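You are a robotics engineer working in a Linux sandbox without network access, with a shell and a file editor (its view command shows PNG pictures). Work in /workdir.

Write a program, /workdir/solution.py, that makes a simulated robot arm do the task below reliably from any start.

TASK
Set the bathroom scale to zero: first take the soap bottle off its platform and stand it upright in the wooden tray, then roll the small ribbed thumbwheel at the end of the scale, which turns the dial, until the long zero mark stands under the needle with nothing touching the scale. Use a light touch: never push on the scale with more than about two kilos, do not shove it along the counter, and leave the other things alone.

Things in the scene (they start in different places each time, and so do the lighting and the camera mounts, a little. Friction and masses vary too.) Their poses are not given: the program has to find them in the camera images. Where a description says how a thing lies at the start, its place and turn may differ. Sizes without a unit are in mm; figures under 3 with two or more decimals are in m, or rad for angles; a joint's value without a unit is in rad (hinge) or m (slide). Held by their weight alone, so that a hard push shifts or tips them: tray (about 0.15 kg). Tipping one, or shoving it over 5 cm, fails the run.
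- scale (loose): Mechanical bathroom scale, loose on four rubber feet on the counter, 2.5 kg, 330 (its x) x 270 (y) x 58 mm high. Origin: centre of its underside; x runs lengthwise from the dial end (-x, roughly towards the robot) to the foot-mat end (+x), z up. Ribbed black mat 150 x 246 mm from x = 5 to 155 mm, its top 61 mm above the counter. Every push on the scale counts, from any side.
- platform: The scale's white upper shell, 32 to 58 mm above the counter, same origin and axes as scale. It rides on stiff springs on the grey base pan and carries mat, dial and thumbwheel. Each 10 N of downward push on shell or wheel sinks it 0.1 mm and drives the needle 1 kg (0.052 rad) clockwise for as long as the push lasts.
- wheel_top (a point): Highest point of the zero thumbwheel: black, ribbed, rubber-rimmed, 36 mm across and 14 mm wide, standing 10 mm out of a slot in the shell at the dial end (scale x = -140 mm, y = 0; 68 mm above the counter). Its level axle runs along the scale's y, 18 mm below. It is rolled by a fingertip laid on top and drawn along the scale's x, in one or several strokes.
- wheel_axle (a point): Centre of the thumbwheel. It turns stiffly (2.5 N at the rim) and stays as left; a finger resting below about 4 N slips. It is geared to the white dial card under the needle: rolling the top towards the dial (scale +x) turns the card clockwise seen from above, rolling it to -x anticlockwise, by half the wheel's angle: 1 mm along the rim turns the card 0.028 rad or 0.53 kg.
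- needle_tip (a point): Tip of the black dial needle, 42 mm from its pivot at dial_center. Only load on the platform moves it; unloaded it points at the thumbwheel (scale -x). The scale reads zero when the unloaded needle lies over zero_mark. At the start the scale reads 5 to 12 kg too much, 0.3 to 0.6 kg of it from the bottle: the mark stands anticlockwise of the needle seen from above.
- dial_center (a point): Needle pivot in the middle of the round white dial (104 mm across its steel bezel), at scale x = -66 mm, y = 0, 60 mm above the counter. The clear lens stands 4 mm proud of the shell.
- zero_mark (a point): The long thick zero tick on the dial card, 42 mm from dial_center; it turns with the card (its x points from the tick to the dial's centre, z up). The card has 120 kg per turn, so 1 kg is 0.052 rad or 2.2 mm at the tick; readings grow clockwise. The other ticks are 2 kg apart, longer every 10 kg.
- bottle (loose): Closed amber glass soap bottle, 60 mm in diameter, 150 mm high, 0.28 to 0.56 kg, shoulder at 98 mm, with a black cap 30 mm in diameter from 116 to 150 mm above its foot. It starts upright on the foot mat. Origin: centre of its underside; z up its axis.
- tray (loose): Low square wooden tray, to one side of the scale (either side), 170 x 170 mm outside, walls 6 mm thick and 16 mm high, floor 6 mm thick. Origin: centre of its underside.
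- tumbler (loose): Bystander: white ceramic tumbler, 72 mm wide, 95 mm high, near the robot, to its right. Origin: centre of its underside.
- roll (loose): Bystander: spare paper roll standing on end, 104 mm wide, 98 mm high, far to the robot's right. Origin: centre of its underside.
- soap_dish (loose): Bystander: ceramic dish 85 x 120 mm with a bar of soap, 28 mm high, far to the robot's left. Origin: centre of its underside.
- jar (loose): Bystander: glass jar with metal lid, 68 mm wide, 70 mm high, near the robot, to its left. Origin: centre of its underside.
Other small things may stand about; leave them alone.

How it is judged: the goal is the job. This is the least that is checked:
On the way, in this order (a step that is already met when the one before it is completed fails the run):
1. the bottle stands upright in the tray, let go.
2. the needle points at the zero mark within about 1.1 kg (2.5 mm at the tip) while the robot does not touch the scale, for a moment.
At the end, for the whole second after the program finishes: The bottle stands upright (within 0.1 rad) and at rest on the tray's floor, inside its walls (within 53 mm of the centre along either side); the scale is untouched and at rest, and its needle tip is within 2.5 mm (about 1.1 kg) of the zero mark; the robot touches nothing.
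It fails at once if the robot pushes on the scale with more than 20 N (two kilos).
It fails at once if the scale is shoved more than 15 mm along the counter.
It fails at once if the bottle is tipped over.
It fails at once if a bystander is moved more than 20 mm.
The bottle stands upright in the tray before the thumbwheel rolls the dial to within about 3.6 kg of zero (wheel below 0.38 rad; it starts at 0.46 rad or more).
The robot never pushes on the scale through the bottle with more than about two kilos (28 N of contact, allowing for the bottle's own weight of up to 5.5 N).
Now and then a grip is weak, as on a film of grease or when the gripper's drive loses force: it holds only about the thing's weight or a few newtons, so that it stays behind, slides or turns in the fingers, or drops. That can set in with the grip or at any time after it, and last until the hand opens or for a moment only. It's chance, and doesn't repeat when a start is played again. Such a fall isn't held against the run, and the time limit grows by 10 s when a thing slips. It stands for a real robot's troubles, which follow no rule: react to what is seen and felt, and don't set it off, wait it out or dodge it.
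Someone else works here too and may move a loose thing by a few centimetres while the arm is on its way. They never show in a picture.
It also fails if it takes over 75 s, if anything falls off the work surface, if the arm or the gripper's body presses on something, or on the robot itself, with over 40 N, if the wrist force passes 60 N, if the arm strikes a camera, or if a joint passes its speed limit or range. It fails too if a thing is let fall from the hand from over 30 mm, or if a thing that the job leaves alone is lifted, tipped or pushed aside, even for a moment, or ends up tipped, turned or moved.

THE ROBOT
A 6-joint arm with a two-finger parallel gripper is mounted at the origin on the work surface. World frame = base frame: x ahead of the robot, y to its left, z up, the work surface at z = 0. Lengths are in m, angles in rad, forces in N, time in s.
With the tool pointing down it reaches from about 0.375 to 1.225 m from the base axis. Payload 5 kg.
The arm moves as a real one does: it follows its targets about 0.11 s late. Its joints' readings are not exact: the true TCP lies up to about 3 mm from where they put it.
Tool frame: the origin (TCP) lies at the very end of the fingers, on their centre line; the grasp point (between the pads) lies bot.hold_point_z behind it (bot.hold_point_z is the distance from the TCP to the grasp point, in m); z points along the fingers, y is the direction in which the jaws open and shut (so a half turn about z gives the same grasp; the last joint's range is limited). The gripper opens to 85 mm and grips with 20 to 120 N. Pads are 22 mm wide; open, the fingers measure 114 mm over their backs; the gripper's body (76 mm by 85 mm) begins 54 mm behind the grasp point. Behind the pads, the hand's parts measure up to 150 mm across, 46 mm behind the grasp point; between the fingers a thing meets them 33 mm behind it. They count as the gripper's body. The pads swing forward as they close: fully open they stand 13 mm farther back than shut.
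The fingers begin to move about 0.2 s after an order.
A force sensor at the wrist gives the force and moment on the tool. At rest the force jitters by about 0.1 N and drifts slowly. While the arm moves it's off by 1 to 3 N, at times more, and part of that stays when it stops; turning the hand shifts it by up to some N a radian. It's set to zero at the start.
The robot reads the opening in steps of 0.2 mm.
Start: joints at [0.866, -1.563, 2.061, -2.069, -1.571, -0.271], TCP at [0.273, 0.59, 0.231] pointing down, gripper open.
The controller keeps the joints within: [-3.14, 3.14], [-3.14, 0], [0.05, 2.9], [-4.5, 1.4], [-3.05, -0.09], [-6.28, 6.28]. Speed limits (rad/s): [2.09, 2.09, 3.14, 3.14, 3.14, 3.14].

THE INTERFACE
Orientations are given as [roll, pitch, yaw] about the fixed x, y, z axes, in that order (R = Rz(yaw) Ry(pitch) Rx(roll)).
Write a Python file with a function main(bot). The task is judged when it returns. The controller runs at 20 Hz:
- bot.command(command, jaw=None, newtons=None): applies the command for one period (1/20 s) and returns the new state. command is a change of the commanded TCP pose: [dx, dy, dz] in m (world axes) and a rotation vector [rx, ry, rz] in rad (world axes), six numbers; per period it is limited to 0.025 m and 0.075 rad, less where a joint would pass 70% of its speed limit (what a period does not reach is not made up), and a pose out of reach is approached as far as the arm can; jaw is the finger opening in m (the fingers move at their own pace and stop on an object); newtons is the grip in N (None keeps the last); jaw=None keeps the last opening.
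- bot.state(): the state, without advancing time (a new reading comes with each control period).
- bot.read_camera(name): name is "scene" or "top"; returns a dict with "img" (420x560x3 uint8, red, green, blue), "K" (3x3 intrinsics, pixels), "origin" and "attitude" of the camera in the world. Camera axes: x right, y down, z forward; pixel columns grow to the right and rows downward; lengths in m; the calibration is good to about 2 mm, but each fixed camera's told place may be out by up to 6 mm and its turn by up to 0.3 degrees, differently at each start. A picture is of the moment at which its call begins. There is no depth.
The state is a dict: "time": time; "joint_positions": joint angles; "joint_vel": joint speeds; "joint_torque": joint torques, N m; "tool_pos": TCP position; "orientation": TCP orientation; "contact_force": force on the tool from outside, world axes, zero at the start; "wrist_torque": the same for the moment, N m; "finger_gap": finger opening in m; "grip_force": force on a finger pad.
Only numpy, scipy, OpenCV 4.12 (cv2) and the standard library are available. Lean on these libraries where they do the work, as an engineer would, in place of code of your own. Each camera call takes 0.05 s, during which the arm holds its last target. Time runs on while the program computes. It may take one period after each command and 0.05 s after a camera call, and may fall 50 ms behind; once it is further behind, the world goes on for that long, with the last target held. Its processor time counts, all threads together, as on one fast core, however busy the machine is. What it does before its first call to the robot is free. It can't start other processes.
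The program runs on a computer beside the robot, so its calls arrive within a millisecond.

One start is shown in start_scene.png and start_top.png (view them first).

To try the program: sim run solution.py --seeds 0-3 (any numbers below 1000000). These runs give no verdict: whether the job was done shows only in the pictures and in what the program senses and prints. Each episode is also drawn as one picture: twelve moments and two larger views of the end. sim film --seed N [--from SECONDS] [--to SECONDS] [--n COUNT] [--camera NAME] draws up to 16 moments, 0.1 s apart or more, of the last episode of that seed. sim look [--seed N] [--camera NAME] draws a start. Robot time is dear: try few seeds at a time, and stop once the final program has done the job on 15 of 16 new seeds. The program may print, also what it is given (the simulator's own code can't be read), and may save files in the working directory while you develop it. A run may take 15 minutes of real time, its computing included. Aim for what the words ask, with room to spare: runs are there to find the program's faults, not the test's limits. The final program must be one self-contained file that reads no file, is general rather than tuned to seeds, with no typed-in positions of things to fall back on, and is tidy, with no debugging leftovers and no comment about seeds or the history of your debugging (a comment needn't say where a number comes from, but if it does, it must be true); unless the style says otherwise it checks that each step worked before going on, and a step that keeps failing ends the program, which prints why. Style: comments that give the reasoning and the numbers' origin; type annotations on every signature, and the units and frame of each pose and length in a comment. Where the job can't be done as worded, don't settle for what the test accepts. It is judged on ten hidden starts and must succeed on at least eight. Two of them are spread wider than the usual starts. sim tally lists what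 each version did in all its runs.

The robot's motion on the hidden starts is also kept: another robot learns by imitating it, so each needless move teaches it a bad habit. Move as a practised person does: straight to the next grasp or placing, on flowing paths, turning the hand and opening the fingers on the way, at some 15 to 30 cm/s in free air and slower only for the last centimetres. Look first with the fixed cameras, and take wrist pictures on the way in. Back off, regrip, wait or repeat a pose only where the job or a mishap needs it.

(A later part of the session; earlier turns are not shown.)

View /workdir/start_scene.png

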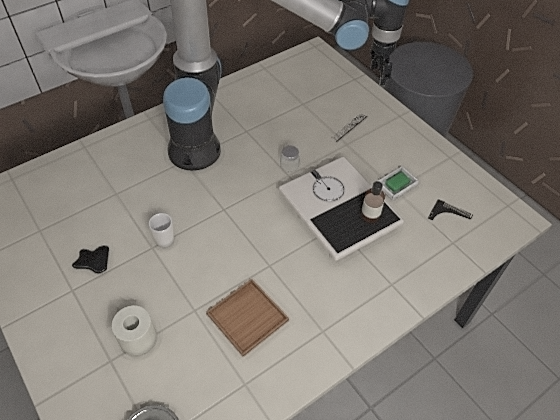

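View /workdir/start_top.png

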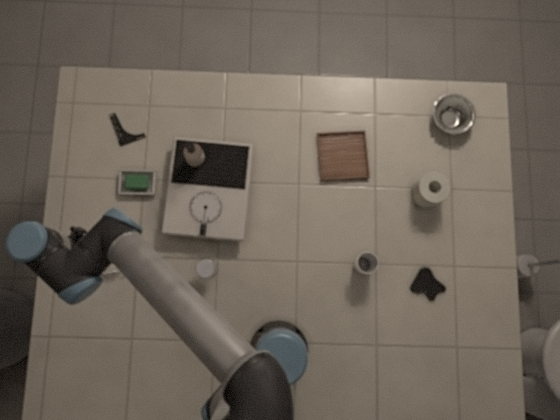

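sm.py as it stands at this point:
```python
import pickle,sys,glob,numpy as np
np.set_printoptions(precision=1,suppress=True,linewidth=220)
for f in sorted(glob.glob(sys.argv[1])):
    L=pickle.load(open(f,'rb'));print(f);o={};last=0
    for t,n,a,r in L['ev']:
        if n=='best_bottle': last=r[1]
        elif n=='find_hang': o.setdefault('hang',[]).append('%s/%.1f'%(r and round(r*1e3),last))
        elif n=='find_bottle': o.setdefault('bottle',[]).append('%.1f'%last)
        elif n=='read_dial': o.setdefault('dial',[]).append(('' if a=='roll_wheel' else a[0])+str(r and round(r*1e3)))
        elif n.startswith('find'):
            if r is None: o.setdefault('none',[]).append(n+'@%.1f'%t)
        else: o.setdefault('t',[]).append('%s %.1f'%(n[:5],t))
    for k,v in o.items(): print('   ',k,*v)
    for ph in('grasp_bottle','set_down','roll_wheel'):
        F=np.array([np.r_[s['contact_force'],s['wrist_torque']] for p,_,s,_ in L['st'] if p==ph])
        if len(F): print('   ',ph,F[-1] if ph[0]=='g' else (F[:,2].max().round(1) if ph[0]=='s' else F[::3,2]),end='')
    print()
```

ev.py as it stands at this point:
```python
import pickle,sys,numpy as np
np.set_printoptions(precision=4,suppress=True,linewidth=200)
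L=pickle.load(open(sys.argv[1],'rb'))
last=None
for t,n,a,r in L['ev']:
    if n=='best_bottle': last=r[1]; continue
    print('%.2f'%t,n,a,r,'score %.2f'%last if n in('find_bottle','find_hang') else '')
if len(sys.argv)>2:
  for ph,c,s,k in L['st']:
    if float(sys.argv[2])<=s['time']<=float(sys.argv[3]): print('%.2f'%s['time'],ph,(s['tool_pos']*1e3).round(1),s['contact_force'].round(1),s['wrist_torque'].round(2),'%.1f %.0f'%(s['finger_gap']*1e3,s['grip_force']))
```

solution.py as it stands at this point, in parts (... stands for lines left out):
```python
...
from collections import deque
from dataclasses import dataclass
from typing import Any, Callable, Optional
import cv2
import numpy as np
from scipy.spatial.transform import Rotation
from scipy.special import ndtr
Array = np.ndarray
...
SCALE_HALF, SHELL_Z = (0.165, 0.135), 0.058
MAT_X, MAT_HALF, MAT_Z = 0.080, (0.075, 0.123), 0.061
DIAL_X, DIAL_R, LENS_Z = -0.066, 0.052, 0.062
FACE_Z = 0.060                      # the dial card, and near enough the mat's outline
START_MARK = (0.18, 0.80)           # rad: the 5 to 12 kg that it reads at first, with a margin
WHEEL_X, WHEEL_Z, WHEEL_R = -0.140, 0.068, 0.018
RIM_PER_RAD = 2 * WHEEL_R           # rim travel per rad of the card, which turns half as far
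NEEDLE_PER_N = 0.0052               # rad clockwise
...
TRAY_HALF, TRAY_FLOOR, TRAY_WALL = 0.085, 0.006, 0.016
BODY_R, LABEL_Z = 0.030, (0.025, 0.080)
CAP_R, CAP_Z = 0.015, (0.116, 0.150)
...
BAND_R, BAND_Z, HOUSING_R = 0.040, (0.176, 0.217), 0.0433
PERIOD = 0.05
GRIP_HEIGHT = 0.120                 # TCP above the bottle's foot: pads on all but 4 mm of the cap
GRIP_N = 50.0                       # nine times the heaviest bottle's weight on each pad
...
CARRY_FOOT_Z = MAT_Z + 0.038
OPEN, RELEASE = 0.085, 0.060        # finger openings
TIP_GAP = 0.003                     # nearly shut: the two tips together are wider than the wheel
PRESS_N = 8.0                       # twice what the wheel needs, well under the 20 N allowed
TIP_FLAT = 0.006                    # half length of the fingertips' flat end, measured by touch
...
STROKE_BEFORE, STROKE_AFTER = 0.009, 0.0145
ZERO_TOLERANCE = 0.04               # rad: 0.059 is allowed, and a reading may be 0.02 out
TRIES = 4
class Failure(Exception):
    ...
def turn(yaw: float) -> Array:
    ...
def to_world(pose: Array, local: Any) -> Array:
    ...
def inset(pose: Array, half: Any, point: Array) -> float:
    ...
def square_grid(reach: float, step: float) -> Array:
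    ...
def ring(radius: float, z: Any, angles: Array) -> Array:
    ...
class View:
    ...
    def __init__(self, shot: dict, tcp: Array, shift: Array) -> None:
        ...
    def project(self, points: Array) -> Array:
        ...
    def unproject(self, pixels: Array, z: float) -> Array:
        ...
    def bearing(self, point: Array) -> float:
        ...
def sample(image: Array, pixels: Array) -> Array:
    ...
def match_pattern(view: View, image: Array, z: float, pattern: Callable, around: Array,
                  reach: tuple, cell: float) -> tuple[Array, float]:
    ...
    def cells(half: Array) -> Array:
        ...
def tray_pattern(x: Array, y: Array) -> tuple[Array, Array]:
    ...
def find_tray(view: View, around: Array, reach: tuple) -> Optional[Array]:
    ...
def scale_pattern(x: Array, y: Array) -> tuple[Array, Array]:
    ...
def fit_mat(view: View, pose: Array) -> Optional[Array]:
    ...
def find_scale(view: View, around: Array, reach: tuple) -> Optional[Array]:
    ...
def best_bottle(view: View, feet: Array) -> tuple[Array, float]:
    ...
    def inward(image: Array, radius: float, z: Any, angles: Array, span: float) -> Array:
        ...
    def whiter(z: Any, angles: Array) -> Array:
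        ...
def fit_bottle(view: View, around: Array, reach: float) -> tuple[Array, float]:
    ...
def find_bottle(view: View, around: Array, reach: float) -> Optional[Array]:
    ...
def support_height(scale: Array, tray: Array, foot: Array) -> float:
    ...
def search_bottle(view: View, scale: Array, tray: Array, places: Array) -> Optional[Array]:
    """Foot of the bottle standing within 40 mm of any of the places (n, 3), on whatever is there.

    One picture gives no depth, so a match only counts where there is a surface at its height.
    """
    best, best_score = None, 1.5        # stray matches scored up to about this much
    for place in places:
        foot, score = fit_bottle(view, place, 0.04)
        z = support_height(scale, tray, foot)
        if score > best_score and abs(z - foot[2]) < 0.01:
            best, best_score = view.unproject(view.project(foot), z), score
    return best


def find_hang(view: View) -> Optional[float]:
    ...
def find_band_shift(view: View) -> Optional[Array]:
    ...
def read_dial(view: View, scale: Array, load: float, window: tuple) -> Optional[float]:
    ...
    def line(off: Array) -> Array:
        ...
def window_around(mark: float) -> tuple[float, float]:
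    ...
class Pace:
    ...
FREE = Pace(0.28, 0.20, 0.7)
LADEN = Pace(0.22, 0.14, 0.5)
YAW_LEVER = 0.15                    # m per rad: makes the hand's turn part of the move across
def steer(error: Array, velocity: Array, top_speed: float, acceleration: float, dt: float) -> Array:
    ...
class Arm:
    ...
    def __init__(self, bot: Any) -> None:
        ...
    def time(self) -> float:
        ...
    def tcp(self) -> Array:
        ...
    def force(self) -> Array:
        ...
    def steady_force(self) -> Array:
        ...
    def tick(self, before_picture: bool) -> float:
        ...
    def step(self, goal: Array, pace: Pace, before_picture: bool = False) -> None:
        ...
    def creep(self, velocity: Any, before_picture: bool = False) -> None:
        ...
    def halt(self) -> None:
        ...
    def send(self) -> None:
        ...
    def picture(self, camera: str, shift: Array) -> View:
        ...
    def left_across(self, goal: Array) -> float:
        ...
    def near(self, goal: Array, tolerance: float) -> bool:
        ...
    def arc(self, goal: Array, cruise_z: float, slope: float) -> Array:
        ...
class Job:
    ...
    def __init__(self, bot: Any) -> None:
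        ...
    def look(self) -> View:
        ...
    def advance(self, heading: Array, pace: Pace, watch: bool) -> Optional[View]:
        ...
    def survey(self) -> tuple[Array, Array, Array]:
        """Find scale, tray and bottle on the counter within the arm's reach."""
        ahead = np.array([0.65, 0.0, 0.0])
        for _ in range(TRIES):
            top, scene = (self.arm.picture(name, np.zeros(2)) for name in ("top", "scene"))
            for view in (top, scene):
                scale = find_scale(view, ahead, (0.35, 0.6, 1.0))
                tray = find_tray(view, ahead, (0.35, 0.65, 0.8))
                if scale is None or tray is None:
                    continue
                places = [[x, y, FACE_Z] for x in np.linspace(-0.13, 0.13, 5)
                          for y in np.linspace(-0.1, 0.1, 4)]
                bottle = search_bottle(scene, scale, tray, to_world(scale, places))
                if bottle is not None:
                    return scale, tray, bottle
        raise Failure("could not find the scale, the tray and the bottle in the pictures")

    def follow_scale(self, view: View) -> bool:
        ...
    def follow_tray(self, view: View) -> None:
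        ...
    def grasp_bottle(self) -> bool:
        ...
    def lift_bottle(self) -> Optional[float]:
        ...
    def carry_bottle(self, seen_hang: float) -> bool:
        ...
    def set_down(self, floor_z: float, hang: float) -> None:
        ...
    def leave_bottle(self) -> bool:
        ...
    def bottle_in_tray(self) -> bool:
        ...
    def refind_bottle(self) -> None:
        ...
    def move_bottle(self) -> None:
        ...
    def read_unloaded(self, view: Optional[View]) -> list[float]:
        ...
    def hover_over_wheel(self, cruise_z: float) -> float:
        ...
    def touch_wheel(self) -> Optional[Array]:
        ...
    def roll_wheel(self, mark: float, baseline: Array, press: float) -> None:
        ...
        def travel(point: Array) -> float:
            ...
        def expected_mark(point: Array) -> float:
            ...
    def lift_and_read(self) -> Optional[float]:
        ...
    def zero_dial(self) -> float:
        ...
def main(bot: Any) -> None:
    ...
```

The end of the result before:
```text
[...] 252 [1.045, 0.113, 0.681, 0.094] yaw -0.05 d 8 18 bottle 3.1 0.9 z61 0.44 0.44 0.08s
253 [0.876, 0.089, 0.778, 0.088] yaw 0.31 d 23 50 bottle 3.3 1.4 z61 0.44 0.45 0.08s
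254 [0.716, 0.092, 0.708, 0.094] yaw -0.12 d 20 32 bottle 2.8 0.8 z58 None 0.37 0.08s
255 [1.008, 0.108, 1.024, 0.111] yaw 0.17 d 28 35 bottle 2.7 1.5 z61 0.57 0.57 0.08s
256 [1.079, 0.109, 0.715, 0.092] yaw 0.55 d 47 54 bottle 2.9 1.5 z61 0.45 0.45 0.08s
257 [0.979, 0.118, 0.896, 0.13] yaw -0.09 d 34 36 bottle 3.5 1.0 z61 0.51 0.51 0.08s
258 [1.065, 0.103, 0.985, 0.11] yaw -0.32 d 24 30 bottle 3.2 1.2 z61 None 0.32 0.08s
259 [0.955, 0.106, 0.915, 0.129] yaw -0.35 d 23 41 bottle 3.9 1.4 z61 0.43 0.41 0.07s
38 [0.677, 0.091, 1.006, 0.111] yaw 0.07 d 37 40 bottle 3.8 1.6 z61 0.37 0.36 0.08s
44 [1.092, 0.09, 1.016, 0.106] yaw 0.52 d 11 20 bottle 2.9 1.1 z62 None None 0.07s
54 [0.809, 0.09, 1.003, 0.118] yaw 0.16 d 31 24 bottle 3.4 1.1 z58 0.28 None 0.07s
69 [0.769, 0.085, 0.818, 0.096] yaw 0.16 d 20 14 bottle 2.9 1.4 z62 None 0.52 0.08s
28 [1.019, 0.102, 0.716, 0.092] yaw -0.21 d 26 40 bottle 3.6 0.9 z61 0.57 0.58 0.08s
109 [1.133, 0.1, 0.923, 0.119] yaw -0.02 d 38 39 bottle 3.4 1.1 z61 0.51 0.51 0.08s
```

```bash
cd /workdir; sed -i 's/(0.35, 0.6, 1.0)/(0.35, 0.6, 1.3)/; s/# stray matches scored up to about this much/# stray matches seldom scored more/' solution.py; mv log/* old; cat solution.py devtail.py > dev.py; cat > run.sh <<'E'
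sim run $1 --seeds $2 | grep -v drawn | sed 's/(forces smoothed.*limit)//' | grep -v printed:
E
for s in 246 249 44 23 28 217 226 54; do sh run.sh dev.py $s & [ $s = 23 ] && wait; done; wait; python3 sm.py 'log/*'
```

```text
seed 23: ran (17.27 s, 0.07 s of it while the program computed)
  peaks : {'wrist_N': 9.45, 'joint_speed': 0.35}; upsets: ['tray was moved 27 mm at 7.2 s']
    Done: the bottle is in the tray and the dial reads -0.39 kg.
    log/r_1468_195.pkl
1 run
seed 246: ran (14.98 s, 0.08 s of it while the program computed)
  peaks : {'wrist_N': 11.29, 'joint_speed': 0.33}
    Done: the bottle is in the tray and the dial reads -0.26 kg.
    log/r_1584_348.pkl
1 run
seed 249: ran (15.13 s, 0.08 s of it while the program computed)
  peaks : {'wrist_N': 10.81, 'joint_speed': 0.33}
    Done: the bottle is in the tray and the dial reads -0.47 kg.
    log/r_1456_630.pkl
1 run
seed 44: ran (17.82 s, 0.07 s of it while the program computed)
  peaks : {'wrist_N': 10.89, 'joint_speed': 0.33}
    Done: the bottle is in the tray and the dial reads +0.11 kg.
    log/r_1597_318.pkl
1 run
seed 28: ran (14.59 s, 0.14 s of it while the program computed)
  peaks : {'wrist_N': 10.89, 'joint_speed': 0.28}
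    Done: the bottle is in the tray and the dial reads -0.36 kg.
    log/r_1299_321.pkl
1 run
seed 226: ran (14.88 s, 0.08 s of it while the program computed)
  peaks : {'wrist_N': 12.05, 'joint_speed': 0.36}; upsets: ['tray was moved 32 mm at 6.2 s']
    Done: the bottle is in the tray and the dial reads +0.27 kg.
    log/r_1417_527.pkl
1 run
seed 54: ran (14.82 s, 0.07 s of it while the program computed)
  peaks : {'wrist_N': 9.53, 'joint_speed': 0.26}; upsets: ['tray was moved 30 mm at 6.0 s']
    Done: the bottle is in the tray and the dial reads -0.12 kg.
    log/r_1625_441.pkl
1 run
seed 217: ran (15.17 s, 0.07 s of it while the program computed)
  peaks : {'wrist_N': 12.33, 'joint_speed': 0.3}
    Done: the bottle is in the tray and the dial reads +0.02 kg.
    log/r_1293_436.pkl
1 run
log/r_1293_436.pkl
    t surve 0.1 grasp 4.0 set_d 7.7 carry 7.7 leave 8.0 hover 10.3 touch 11.3 roll_ 13.0 lift_ 13.9
    bottle 3.5 3.6 3.3 3.2 2.6 2.8 2.2
    hang 125/3.3 125/2.4 124/2.5 120/2.9 115/2.7 126/2.4
    dial h476 h476 h476 h476 h480 475 463 373 302 268 193 103 49 l1 l1 l5
    grasp_bottle [ 0.4 -0.2 -4.4  0.  -0.  -0. ]    set_down 9.4    roll_wheel [ 4.9  8.6 11.  10.2  8.2  8.3  7.6  8.5  9.5]
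log/r_1299_321.pkl
    t surve 0.1 grasp 4.0 set_d 7.0 carry 7.0 leave 7.4 hover 9.4 touch 10.4 roll_ 12.4 lift_ 13.2
    bottle 3.6 3.6 3.6 3.7 3.6 3.3 2.4
    hang 122/3.0 121/2.4 122/2.3 122/2.3 120/2.1 123/2.2
    dial h580 h576 h576 h580 h576 577 539 470 404 342 275 205 142 70 6 l-19 l-19 l-19
    grasp_bottle [-0.5 -0.4 -5.2 -0.  -0.  -0. ]    set_down 8.3    roll_wheel [ 7.8 10.2  8.9  8.6  8.5  8.7  8.5  8.1  7.7  7.8]
log/r_1417_527.pkl
    t surve 0.1 grasp 4.3 set_d 8.3 carry 8.3 leave 8.7 hover 10.6 touch 11.5 roll_ 12.7 lift_ 13.6
    bottle 2.6 2.6 2.6 2.5 2.4 2.4
    hang 118/2.4 119/2.5 123/2.5 117/2.7 124/2.6 123/2.4 125/2.2
    dial h300 h300 h300 h300 h300 302 263 200 129 58 7 l14 l10 l14
    grasp_bottle [ 0.3  0.3 -4.7 -0.   0.  -0. ]    set_down 9.0    roll_wheel [ 5.6 11.1  8.6  7.3  8.2  8. ]
log/r_1456_630.pkl
    t surve 0.1 grasp 3.8 set_d 7.4 carry 7.4 leave 7.8 hover 10.4 touch 11.3 roll_ 13.0 lift_ 13.8
    bottle 3.4 3.4 3.3 3.4 3.4 3.5 2.3
    hang 118/3.1 119/2.4 118/2.7 116/2.7 117/2.0 118/1.8 117/2.0
    dial h444 h440 h440 h444 h448 445 436 357 306 224 149 15 23 l-25 l-29 l-25
    grasp_bottle [-0.3  0.5 -4.3  0.  -0.   0. ]    set_down 6.5    roll_wheel [5.5 9.8 8.2 7.9 8.1 8.4 6.9 5.4 5.4]
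log/r_1468_195.pkl
    t surve 0.1 grasp 4.9 set_d 9.5 carry 9.5 leave 9.8 hover 12.4 touch 13.3 roll_ 15.1 lift_ 16.0
    bottle 3.9 3.9 3.9 3.9 3.9 2.6
    hang 119/3.5 116/2.6 121/2.5 123/2.5 121/2.7 124/2.0 122/2.1
    dial h512 h512 h508 h508 h504 507 467 403 344 270 199 141 58 6 l-20 l-20 l-20
    grasp_bottle [ 0.  -0.  -5.6  0.  -0.  -0. ]    set_down 5.5    roll_wheel [5.  8.8 7.6 8.1 7.8 7.7 8.2 6.6 6.7 6.6]
log/r_1584_348.pkl
    t surve 0.1 grasp 3.7 set_d 7.1 carry 7.1 leave 7.5 hover 10.1 touch 11.0 roll_ 12.8 lift_ 13.7
    bottle 3.6 3.4 3.2 3.2 3.3 1.5
    hang 122/3.2 120/2.2 115/2.0 116/2.7 121/2.7 120/1.7 119/1.9
    dial h552 h548 h548 h552 h552 547 542 449 386 315 233 182 131 44 l-18 l-14 l-14
    grasp_bottle [-0.4 -0.3 -2.3 -0.   0.  -0. ]    set_down 11.2    roll_wheel [6.2 9.6 9.8 9.  8.5 8.6 8.5 8.7 8.  8.8]
log/r_1597_318.pkl
    t surve 0.1 grasp 4.6 set_d 9.4 carry 9.4 leave 9.7 hover 13.0 touch 13.9 roll_ 15.7 lift_ 16.5
    bottle 3.2 3.2 3.0 2.8 2.9 1.8
    hang 122/2.8 122/2.2 121/2.4 119/2.6 118/2.7 120/2.0 120/1.8
    dial h504 h504 h500 h504 h504 492 488 419 336 266 203 140 69 17 l6 l10 l6
    grasp_bottle [ 0.1 -0.1 -4.   0.  -0.   0. ]    set_down 11.3    roll_wheel [6.8 9.2 9.7 8.7 8.  7.7 8.1 7.7 7.7]
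log/r_1625_441.pkl
    t surve 0.1 grasp 3.3 set_d 7.9 carry 7.9 leave 8.2 hover 10.7 touch 11.6 roll_ 12.7 lift_ 13.5
    bottle 3.4 3.4 3.4 3.3 3.3 2.2
    hang 126/2.4 119/2.2 119/2.4 116/2.3 120/1.8 117/1.5 115/1.6 116/1.3
    dial h264 h272 h272 h268 h272 274 226 175 105 30 l-6 l-6 l-6
    grasp_bottle [ 0.1  0.5 -2.6  0.  -0.  -0. ]    set_down 4.8    roll_wheel [5.5 9.  8.4 7.9 8.  8. ]
```

```bash
cd /workdir; mv log/* old; cat > fault.py <<'E'

_ph('lift_bottle')
_cmd=Spy.command
F={'n':0,'on':None,'done':False}
def _faulty(s,c,jaw=None,newtons=None):
    st=s.b.state(); t=st['time']
    if MODE=='stay':
        if not F['done'] and jaw==0.0:
            F['on']=F['on'] or t
            r=dict(_cmd(s,c,jaw=.033,newtons=newtons))
            if t-F['on']>.55: r['grip_force']=50.
            return r
        if F['on']: F['done']=True
    else:
        if PH[0]=='carry_bottle': F['n']+=1
        if F['on'] is None and F['n']>=MODE: F['on']=t; print('drop at',t,st['tool_pos'])
        if F['on'] and t-F['on']<.12: jaw=.036
    return _cmd(s,c,jaw=jaw,newtons=newtons)
Spy.command=_faulty
E
i=0; for m in "'stay'" 4 24 38; do i=$((i+1)); (cat solution.py devtail.py; echo "MODE=$m"; cat fault.py) > f$i.py; done
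sh run.sh f1.py 3 & sh run.sh f2.py 1 & sh run.sh f3.py 4 & sh run.sh f4.py 5; wait
```

```text
seed 5: ran (13.33 s, 0.13 s of it while the program computed)
  peaks : {'wrist_N': 17.93, 'joint_speed': 0.35}
    drop at 5.7333 [ 0.51400513 -0.0881805   0.15607231]
    Done: the bottle is in the tray and the dial reads -0.22 kg.
    log/r_1437_356.pkl
1 run
seed 3: ran (16.43 s, 0.18 s of it while the program computed)
  peaks : {'wrist_N': 10.41, 'joint_speed': 0.24}; upsets: ['tray was moved 25 mm at 6.8 s']
    4.2 s: the bottle did not reach the tray; looking for it again
    Done: the bottle is in the tray and the dial reads -0.19 kg.
    log/r_1666_244.pkl
1 run
seed 1: ran (17.73 s, 0.18 s of it while the program computed)
  peaks : {'wrist_N': 9.59, 'joint_speed': 0.3}
    drop at 3.525 [0.62488511 0.32585969 0.21148991]
    4.1 s: the bottle did not reach the tray; looking for it again
    Done: the bottle is in the tray and the dial reads -0.34 kg.
    log/r_1399_565.pkl
1 run
seed 4: ran (14.87 s, 1.12 s of it while the program computed)
  peaks : {'wrist_N': 7.85, 'joint_speed': 0.28}
    5.7 s: the bottle did not reach the tray; looking for it again
    drop at 8.3333 [ 0.63240185 -0.03618693  0.21861305]
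    8.9 s: the bottle did not reach the tray; looking for it again
    11.7 s: the bottle did not reach the tray; looking for it again
    Stopped: the bottle is not standing anywhere near where it left the hand.
    log/r_1565_274.pkl
1 run
```

```bash
cd /workdir; python3 ev.py log/r_1565_274.pkl 4.3 12.5 | grep -v band | awk '!/\] \[/ || NR%2==0' | cut -c1-150; sim film --seed 4 --from 8.2 --to 12.5 --n 16
```

```text
0.05 find_scale survey [ 0.5852 -0.22   -0.2906] 
0.05 find_tray survey [ 0.635  0.12  -0.   ] 
0.10 survey () (array([ 0.5852, -0.22  , -0.2906]), array([ 0.635,  0.12 , -0.   ]), array([ 0.6222, -0.2273,  0.061 ])) 
3.08 find_bottle grasp_bottle [ 0.6312 -0.2313  0.061 ] score 3.31
3.33 find_bottle grasp_bottle [ 0.6302 -0.2313  0.061 ] score 3.22
3.58 find_bottle grasp_bottle [ 0.6302 -0.2313  0.061 ] score 3.30
3.83 find_bottle grasp_bottle [ 0.6312 -0.2323  0.061 ] score 3.35
4.08 find_bottle grasp_bottle [ 0.6302 -0.2313  0.061 ] score 3.36
4.33 find_bottle grasp_bottle [ 0.6302 -0.2313  0.061 ] score 3.15
4.72 grasp_bottle () True 
5.08 find_hang lift_bottle 0.131 score 3.14
5.67 set_down (np.float64(0.06099999999999972), 0.131) None 
5.67 lift_bottle () None 
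5.72 find_scale refind_bottle [ 0.5899 -0.2259 -0.2884] 
5.72 find_tray refind_bottle [ 0.64   0.115 -0.   ] 
5.88 find_scale refind_bottle [ 0.5899 -0.2259 -0.2888] 
5.88 find_tray refind_bottle [ 0.64   0.115 -0.   ] 
5.93 refind_bottle () None 
6.13 find_bottle grasp_bottle [ 0.6295 -0.2314  0.061 ] score 3.30
6.38 find_bottle grasp_bottle [ 0.6295 -0.2314  0.061 ] score 3.21
6.78 grasp_bottle () True 
7.13 find_hang lift_bottle 0.12 score 3.08
7.18 lift_bottle () 0.12 
8.48 find_tray carry_bottle [ 0.645  0.115 -0.   ] 
8.48 find_hang carry_bottle 0.122 score 1.84
8.73 find_tray carry_bottle [ 0.635  0.12  -0.   ] 
8.73 find_hang carry_bottle 0.154 score 1.40
8.93 carry_bottle (0.12,) False 
8.98 find_scale refind_bottle [ 0.5919 -0.2255 -0.2884] 
8.98 find_tray refind_bottle [ 0.64   0.115 -0.   ] 
9.13 find_scale refind_bottle [ 0.5921 -0.2253 -0.2887] 
9.13 find_tray refind_bottle [ 0.64   0.115 -0.   ] 
9.28 find_scale refind_bottle [ 0.5924 -0.2255 -0.2885] 
9.28 find_tray refind_bottle [ 0.64   0.115 -0.   ] 
9.43 find_scale refind_bottle [ 0.5925 -0.2252 -0.2886] 
9.43 find_tray refind_bottle [ 0.64   0.115 -0.   ] 
9.53 find_scale refind_bottle [ 0.5925 -0.2252 -0.2891] 
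9.53 find_tray refind_bottle [ 0.64   0.115 -0.   ] 
9.68 find_scale refind_bottle [ 0.5925 -0.2252 -0.2889] 
9.68 find_tray refind_bottle [ 0.64   0.115 -0.   ] 
9.83 find_scale refind_bottle [ 0.5925 -0.2252 -0.2889] 
9.83 find_tray refind_bottle [ 0.64   0.115 -0.   ] 
9.88 refind_bottle () None 
10.08 find_bottle grasp_bottle [0.5399 0.2007 0.    ] score 1.49
10.33 find_bottle grasp_bottle [0.4939 0.2127 0.    ] score 1.15
10.58 find_bottle grasp_bottle [0.4419 0.2677 0.    ] score 1.11
10.83 find_bottle grasp_bottle None score 0.97
11.08 find_bottle grasp_bottle None score 0.22
11.33 find_bottle grasp_bottle None score 0.59
11.58 find_bottle grasp_bottle None score 0.61
11.63 find_bottle grasp_bottle None score 0.18
11.68 grasp_bottle () False 
11.73 find_scale refind_bottle [ 0.5935 -0.2242 -0.2885] 
11.73 find_tray refind_bottle [ 0.645  0.12  -0.   ] 
11.88 find_scale refind_bottle [ 0.5933 -0.224  -0.2888] 
11.88 find_tray refind_bottle [ 0.645  0.12  -0.   ] 
12.03 find_scale refind_bottle [ 0.5933 -0.224  -0.2889] 
12.03 find_tray refind_bottle [ 0.645  0.12  -0.   ] 
12.19 find_scale refind_bottle [ 0.5933 -0.224  -0.289 ] 
12.19 find_tray refind_bottle [ 0.64  0.12 -0.  ] 
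12.34 find_scale refind_bottle [ 0.5933 -0.224  -0.2889] 
12.34 find_tray refind_bottle [ 0.645  0.12  -0.   ] 
12.49 find_scale refind_bottle [ 0.5933 -0.224  -0.2891] 
12.49 find_tray refind_bottle [ 0.645  0.12  -0.   ] 
12.65 find_scale refind_bottle [ 0.5933 -0.224  -0.2891] 
12.65 find_tray refind_bottle [ 0.645  0.12  -0.   ] 
12.81 find_scale refind_bottle [ 0.5933 -0.2241 -0.2889] 
12.81 find_tray refind_bottle [ 0.645  0.12  -0.   ] 
12.96 find_scale refind_bottle [ 0.5933 -0.224  -0.2887] 
12.96 find_tray refind_bottle [ 0.645  0.12  -0.   ] 
13.12 find_scale refind_bottle [ 0.5933 -0.224  -0.2889] 
13.12 find_tray refind_bottle [ 0.645  0.12  -0.   ] 
13.27 find_scale refind_bottle [ 0.5933 -0.224  -0.2891] 
13.27 find_tray refind_bottle [ 0.645  0.12  -0.   ] 
13.43 find_scale refind_bottle [ 0.5933 -0.224  -0.2892] 
13.43 find_tray refind_bottle [ 0.645  0.12  -0.   ] 
4.42 grasp_bottle [ 630.2 -231.3  181.2] [ 0.4  0.3 -0. ] [ 0.02 -0.02 -0.01] 72.8 0
4.53 grasp_bottle [ 630.2 -231.3  181. ] [0.4 0.5 0.1] [ 0.03 -0.02  0.01] 58.5 0
4.62 grasp_bottle [ 630.2 -231.3  181. ] [ 0.1  0.3 -0.1] [ 0.01 -0.01 -0.  ] 43.5 0
4.72 grasp_bottle [ 630.3 -231.3  181. ] [1.  2.3 4.7] [ 0.78 -0.11  0.  ] 28.7 50
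4.83 lift_bottle [ 630.1 -231.2  181.4] [ 0.5  0.  -4.7] [-0.09 -0.05  0.01] 28.7 50
4.92 lift_bottle [ 629.8 -231.1  184.9] [ 0.2  0.6 -4.8] [ 0.04 -0.   -0.01] 28.7 50
5.03 lift_bottle [ 629.8 -231.1  193.2] [ 0.1  0.8 -4.4] [ 0.03 -0.   -0.01] 28.5 49
5.17 lift_bottle [ 630.2 -231.3  205.6] [ 0.3  0.6 -4.2] [-0.01 -0.02 -0.  ] 27.4 50
5.28 set_down [ 630.  -231.2  203.5] [ 0.3  0.3 -4.6] [ 0.01 -0.03 -0.01] 27.2 49
5.38 set_down [ 630.1 -231.2  201.8] [1.  0.9 4.8] [ 0.15 -0.28 -0.02] 27.2 50
5.47 set_down [ 630.3 -231.4  201.8] [-0.2  1.3  3.7] [0.33 0.18 0.01] 27.2 50
5.58 set_down [ 630.2 -231.2  201.9] [0.6 0.8 0.9] [ 0.13 -0.08 -0.01] 27.2 50
5.67 set_down [ 630.  -231.2  201.8] [0.2 0.4 0.2] [ 0.02 -0.01  0.01] 40.5 0
5.88 refind_bottle [ 630.1 -231.2  201.8] [0.1 0.6 0.1] [ 0.02 -0.01  0.  ] 60.5 0
6.08 grasp_bottle [ 630.1 -231.5  200.3] [0.2 0.4 2. ] [ 0.02 -0.   -0.02] 84.8 0
6.23 grasp_bottle [ 629.4 -231.3  187.3] [-0.   0.5 -0.8] [ 0.03  0.02 -0.  ] 85.0 0
6.33 grasp_bottle [ 629.4 -231.4  183.4] [-0.3  0.2 -0.2] [ 0. -0.  0.] 85.0 0
6.48 grasp_bottle [ 629.5 -231.4  181.3] [-0.   0.3 -0.1] [0.01 0.   0.01] 72.8 0
6.58 grasp_bottle [ 629.5 -231.4  181.1] [0.  0.2 0.1] [0.02 0.02 0.01] 58.5 0
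6.68 grasp_bottle [ 629.5 -231.4  181. ] [0.  0.3 0.2] [-0. -0. -0.] 43.5 0
6.78 grasp_bottle [ 629.6 -231.4  181. ] [0.5 2.2 4.4] [ 0.72 -0.1   0.  ] 28.7 50
6.88 lift_bottle [ 629.4 -231.3  181.4] [ 0.4  0.  -4.9] [-0.11 -0.04  0.  ] 28.7 50
6.98 lift_bottle [ 629.1 -231.1  184.9] [ 1.   0.3 -5.2] [ 0.02 -0.   -0.  ] 28.7 50
7.08 lift_bottle [ 629.1 -231.2  193.2] [ 0.2  0.4 -5. ] [ 0.02  0.01 -0.01] 28.7 50
7.23 carry_bottle [ 629.5 -231.2  205.8] [ 0.7 -0.9 -3.9] [-0.22 -0.13  0.  ] 28.7 50
7.33 carry_bottle [ 629.4 -227.7  211.5] [ 0.8 -0.2 -3.4] [-0.14 -0.02  0.  ] 28.7 50
7.43 carry_bottle [ 629.6 -219.7  215.6] [ 0.1 -0.5 -4. ] [-0.19 -0.01 -0.01] 28.7 50
7.53 carry_bottle [ 629.8 -207.   217.5] [ 0.4 -0.5 -3.8] [-0.19 -0.01  0.01] 28.7 50
7.63 carry_bottle [ 630.1 -189.3  218.3] [-0.   0.3 -3.9] [-0.14 -0.02 -0.01] 28.7 50
7.73 carry_bottle [ 630.4 -168.1  218.5] [ 0.3 -0.2 -3.8] [ 0.01 -0.   -0.01] 28.7 50
7.83 carry_bottle [ 630.7 -146.1  218.6] [ 0.7  0.4 -4.7] [ 0.01 -0.02 -0.03] 28.7 50
7.93 carry_bottle [ 631.  -124.1  218.6] [ 0.2  1.4 -4.4] [ 0.03 -0.01 -0.02] 28.7 50
8.03 carry_bottle [ 631.4 -102.1  218.6] [ 0.5  0.9 -3.5] [ 0.   -0.01 -0.01] 28.7 50
8.13 carry_bottle [631.7 -80.2 218.6] [ 0.  -0.1 -4.6] [ 0.03 -0.01 -0.  ] 28.7 50
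8.23 carry_bottle [632.1 -58.2 218.6] [ 0.9  0.2 -3.6] [ 0.02 -0.01 -0.  ] 28.7 50
8.33 carry_bottle [632.4 -36.2 218.6] [ 0.1  1.4 -4.6] [ 0.02 -0.02 -0.  ] 28.7 50
8.43 carry_bottle [632.7 -14.2 218.6] [-0.7  0.3 -4.3] [ 0.02 -0.02 -0.01] 28.7 50
8.58 carry_bottle [633.3  19.  218.7] [-1.2 -1.6 -0.2] [-0.16  0.08  0.01] 34.4 0
8.68 carry_bottle [635.6  39.7 219. ] [ 0.5  0.9 -0.3] [ 0.08 -0.   -0.01] 35.9 0
8.83 carry_bottle [639.2  68.9 219. ] [0.6 0.4 0.2] [-0.08 -0.08 -0.  ] 22.6 0
8.93 carry_bottle [638.9  83.6 216.1] [ 0.7  7.4 -1.2] [0.9  0.01 0.  ] 7.7 0
9.13 refind_bottle [639.5  76.6 218. ] [0.4 0.  0.5] [-0.03 -0.02 -0.01] 0.0 0
9.43 refind_bottle [639.4  76.2 218.1] [0.1 0.7 0.1] [ 0.01 -0.01 -0.01] 43.3 0
9.68 refind_bottle [639.4  76.2 218.1] [0.2 0.6 0.2] [ 0.02  0.01 -0.01] 79.0 0
9.93 grasp_bottle [639.3  76.4 218.1] [ 1.2 -0.3  0.2] [-0.08 -0.13 -0.01] 85.0 0
10.03 grasp_bottle [635.5  79.4 218.1] [ 0.4 -0.6 -0.3] [-0.07 -0.11  0.01] 85.0 0
10.18 grasp_bottle [620.1  92.  218. ] [ 1.  -1.1  0.1] [-0.24 -0.16 -0.01] 85.0 0
10.28 grasp_bottle [606.3 107.1 218.1] [ 0.4 -0.7 -0.3] [-0.12 -0.03  0.  ] 85.0 0
10.43 grasp_bottle [582.5 139.1 218.1] [ 1.1  0.2 -0.3] [-0.09 -0.17  0.  ] 85.0 0
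10.53 grasp_bottle [564.6 157.5 218.2] [-0.1  0.6 -0.8] [ 0.11 -0.    0.  ] 85.0 0
10.68 grasp_bottle [535.6 180.7 218.1] [ 0.6 -1.6  0.2] [-0.2  -0.13 -0.01] 85.0 0
10.78 grasp_bottle [517.2 197.3 218.2] [-0.1 -0.2 -1. ] [0.02 0.01 0.01] 85.0 0
10.93 grasp_bottle [488.2 224.2 218.1] [ 0.7  0.2 -0.3] [-0.06 -0.02 -0.01] 85.0 0
11.03 grasp_bottle [473.7 237.9 217.4] [-0.2  1.3  1.6] [ 0.1  0.1 -0. ] 85.0 0
11.18 grasp_bottle [456.7 253.8 206.1] [-0.9 -0.5  0.7] [-0.01  0.13  0.  ] 85.0 0
11.28 grasp_bottle [450.4 260.3 190.7] [-0.6  0.5  0.6] [ 0.09  0.07 -0.  ] 85.0 0
11.43 grasp_bottle [443.7 265.7 161. ] [-0.9  0.6 -1.1] [ 0.    0.15 -0.  ] 85.0 0
11.53 grasp_bottle [442.6 267.1 146.2] [ 0.   1.2 -1.4] [ 0.02  0.01 -0.  ] 85.0 0
11.73 refind_bottle [441.6 267.6 128.4] [ 0.4  0.6 -0.7] [ 0.    0.   -0.01] 85.0 0
12.03 refind_bottle [441.9 267.7 127.9] [0.5 0.3 0.1] [ 0.02 -0.02 -0.  ] 85.0 0
12.34 refind_bottle [441.9 267.7 127.9] [0.4 0.5 0.1] [ 0.01 -0.01 -0.02] 85.0 0
picture: /workdir/pics/part_0_4.png
```

View /workdir/pics/part_0_4.png

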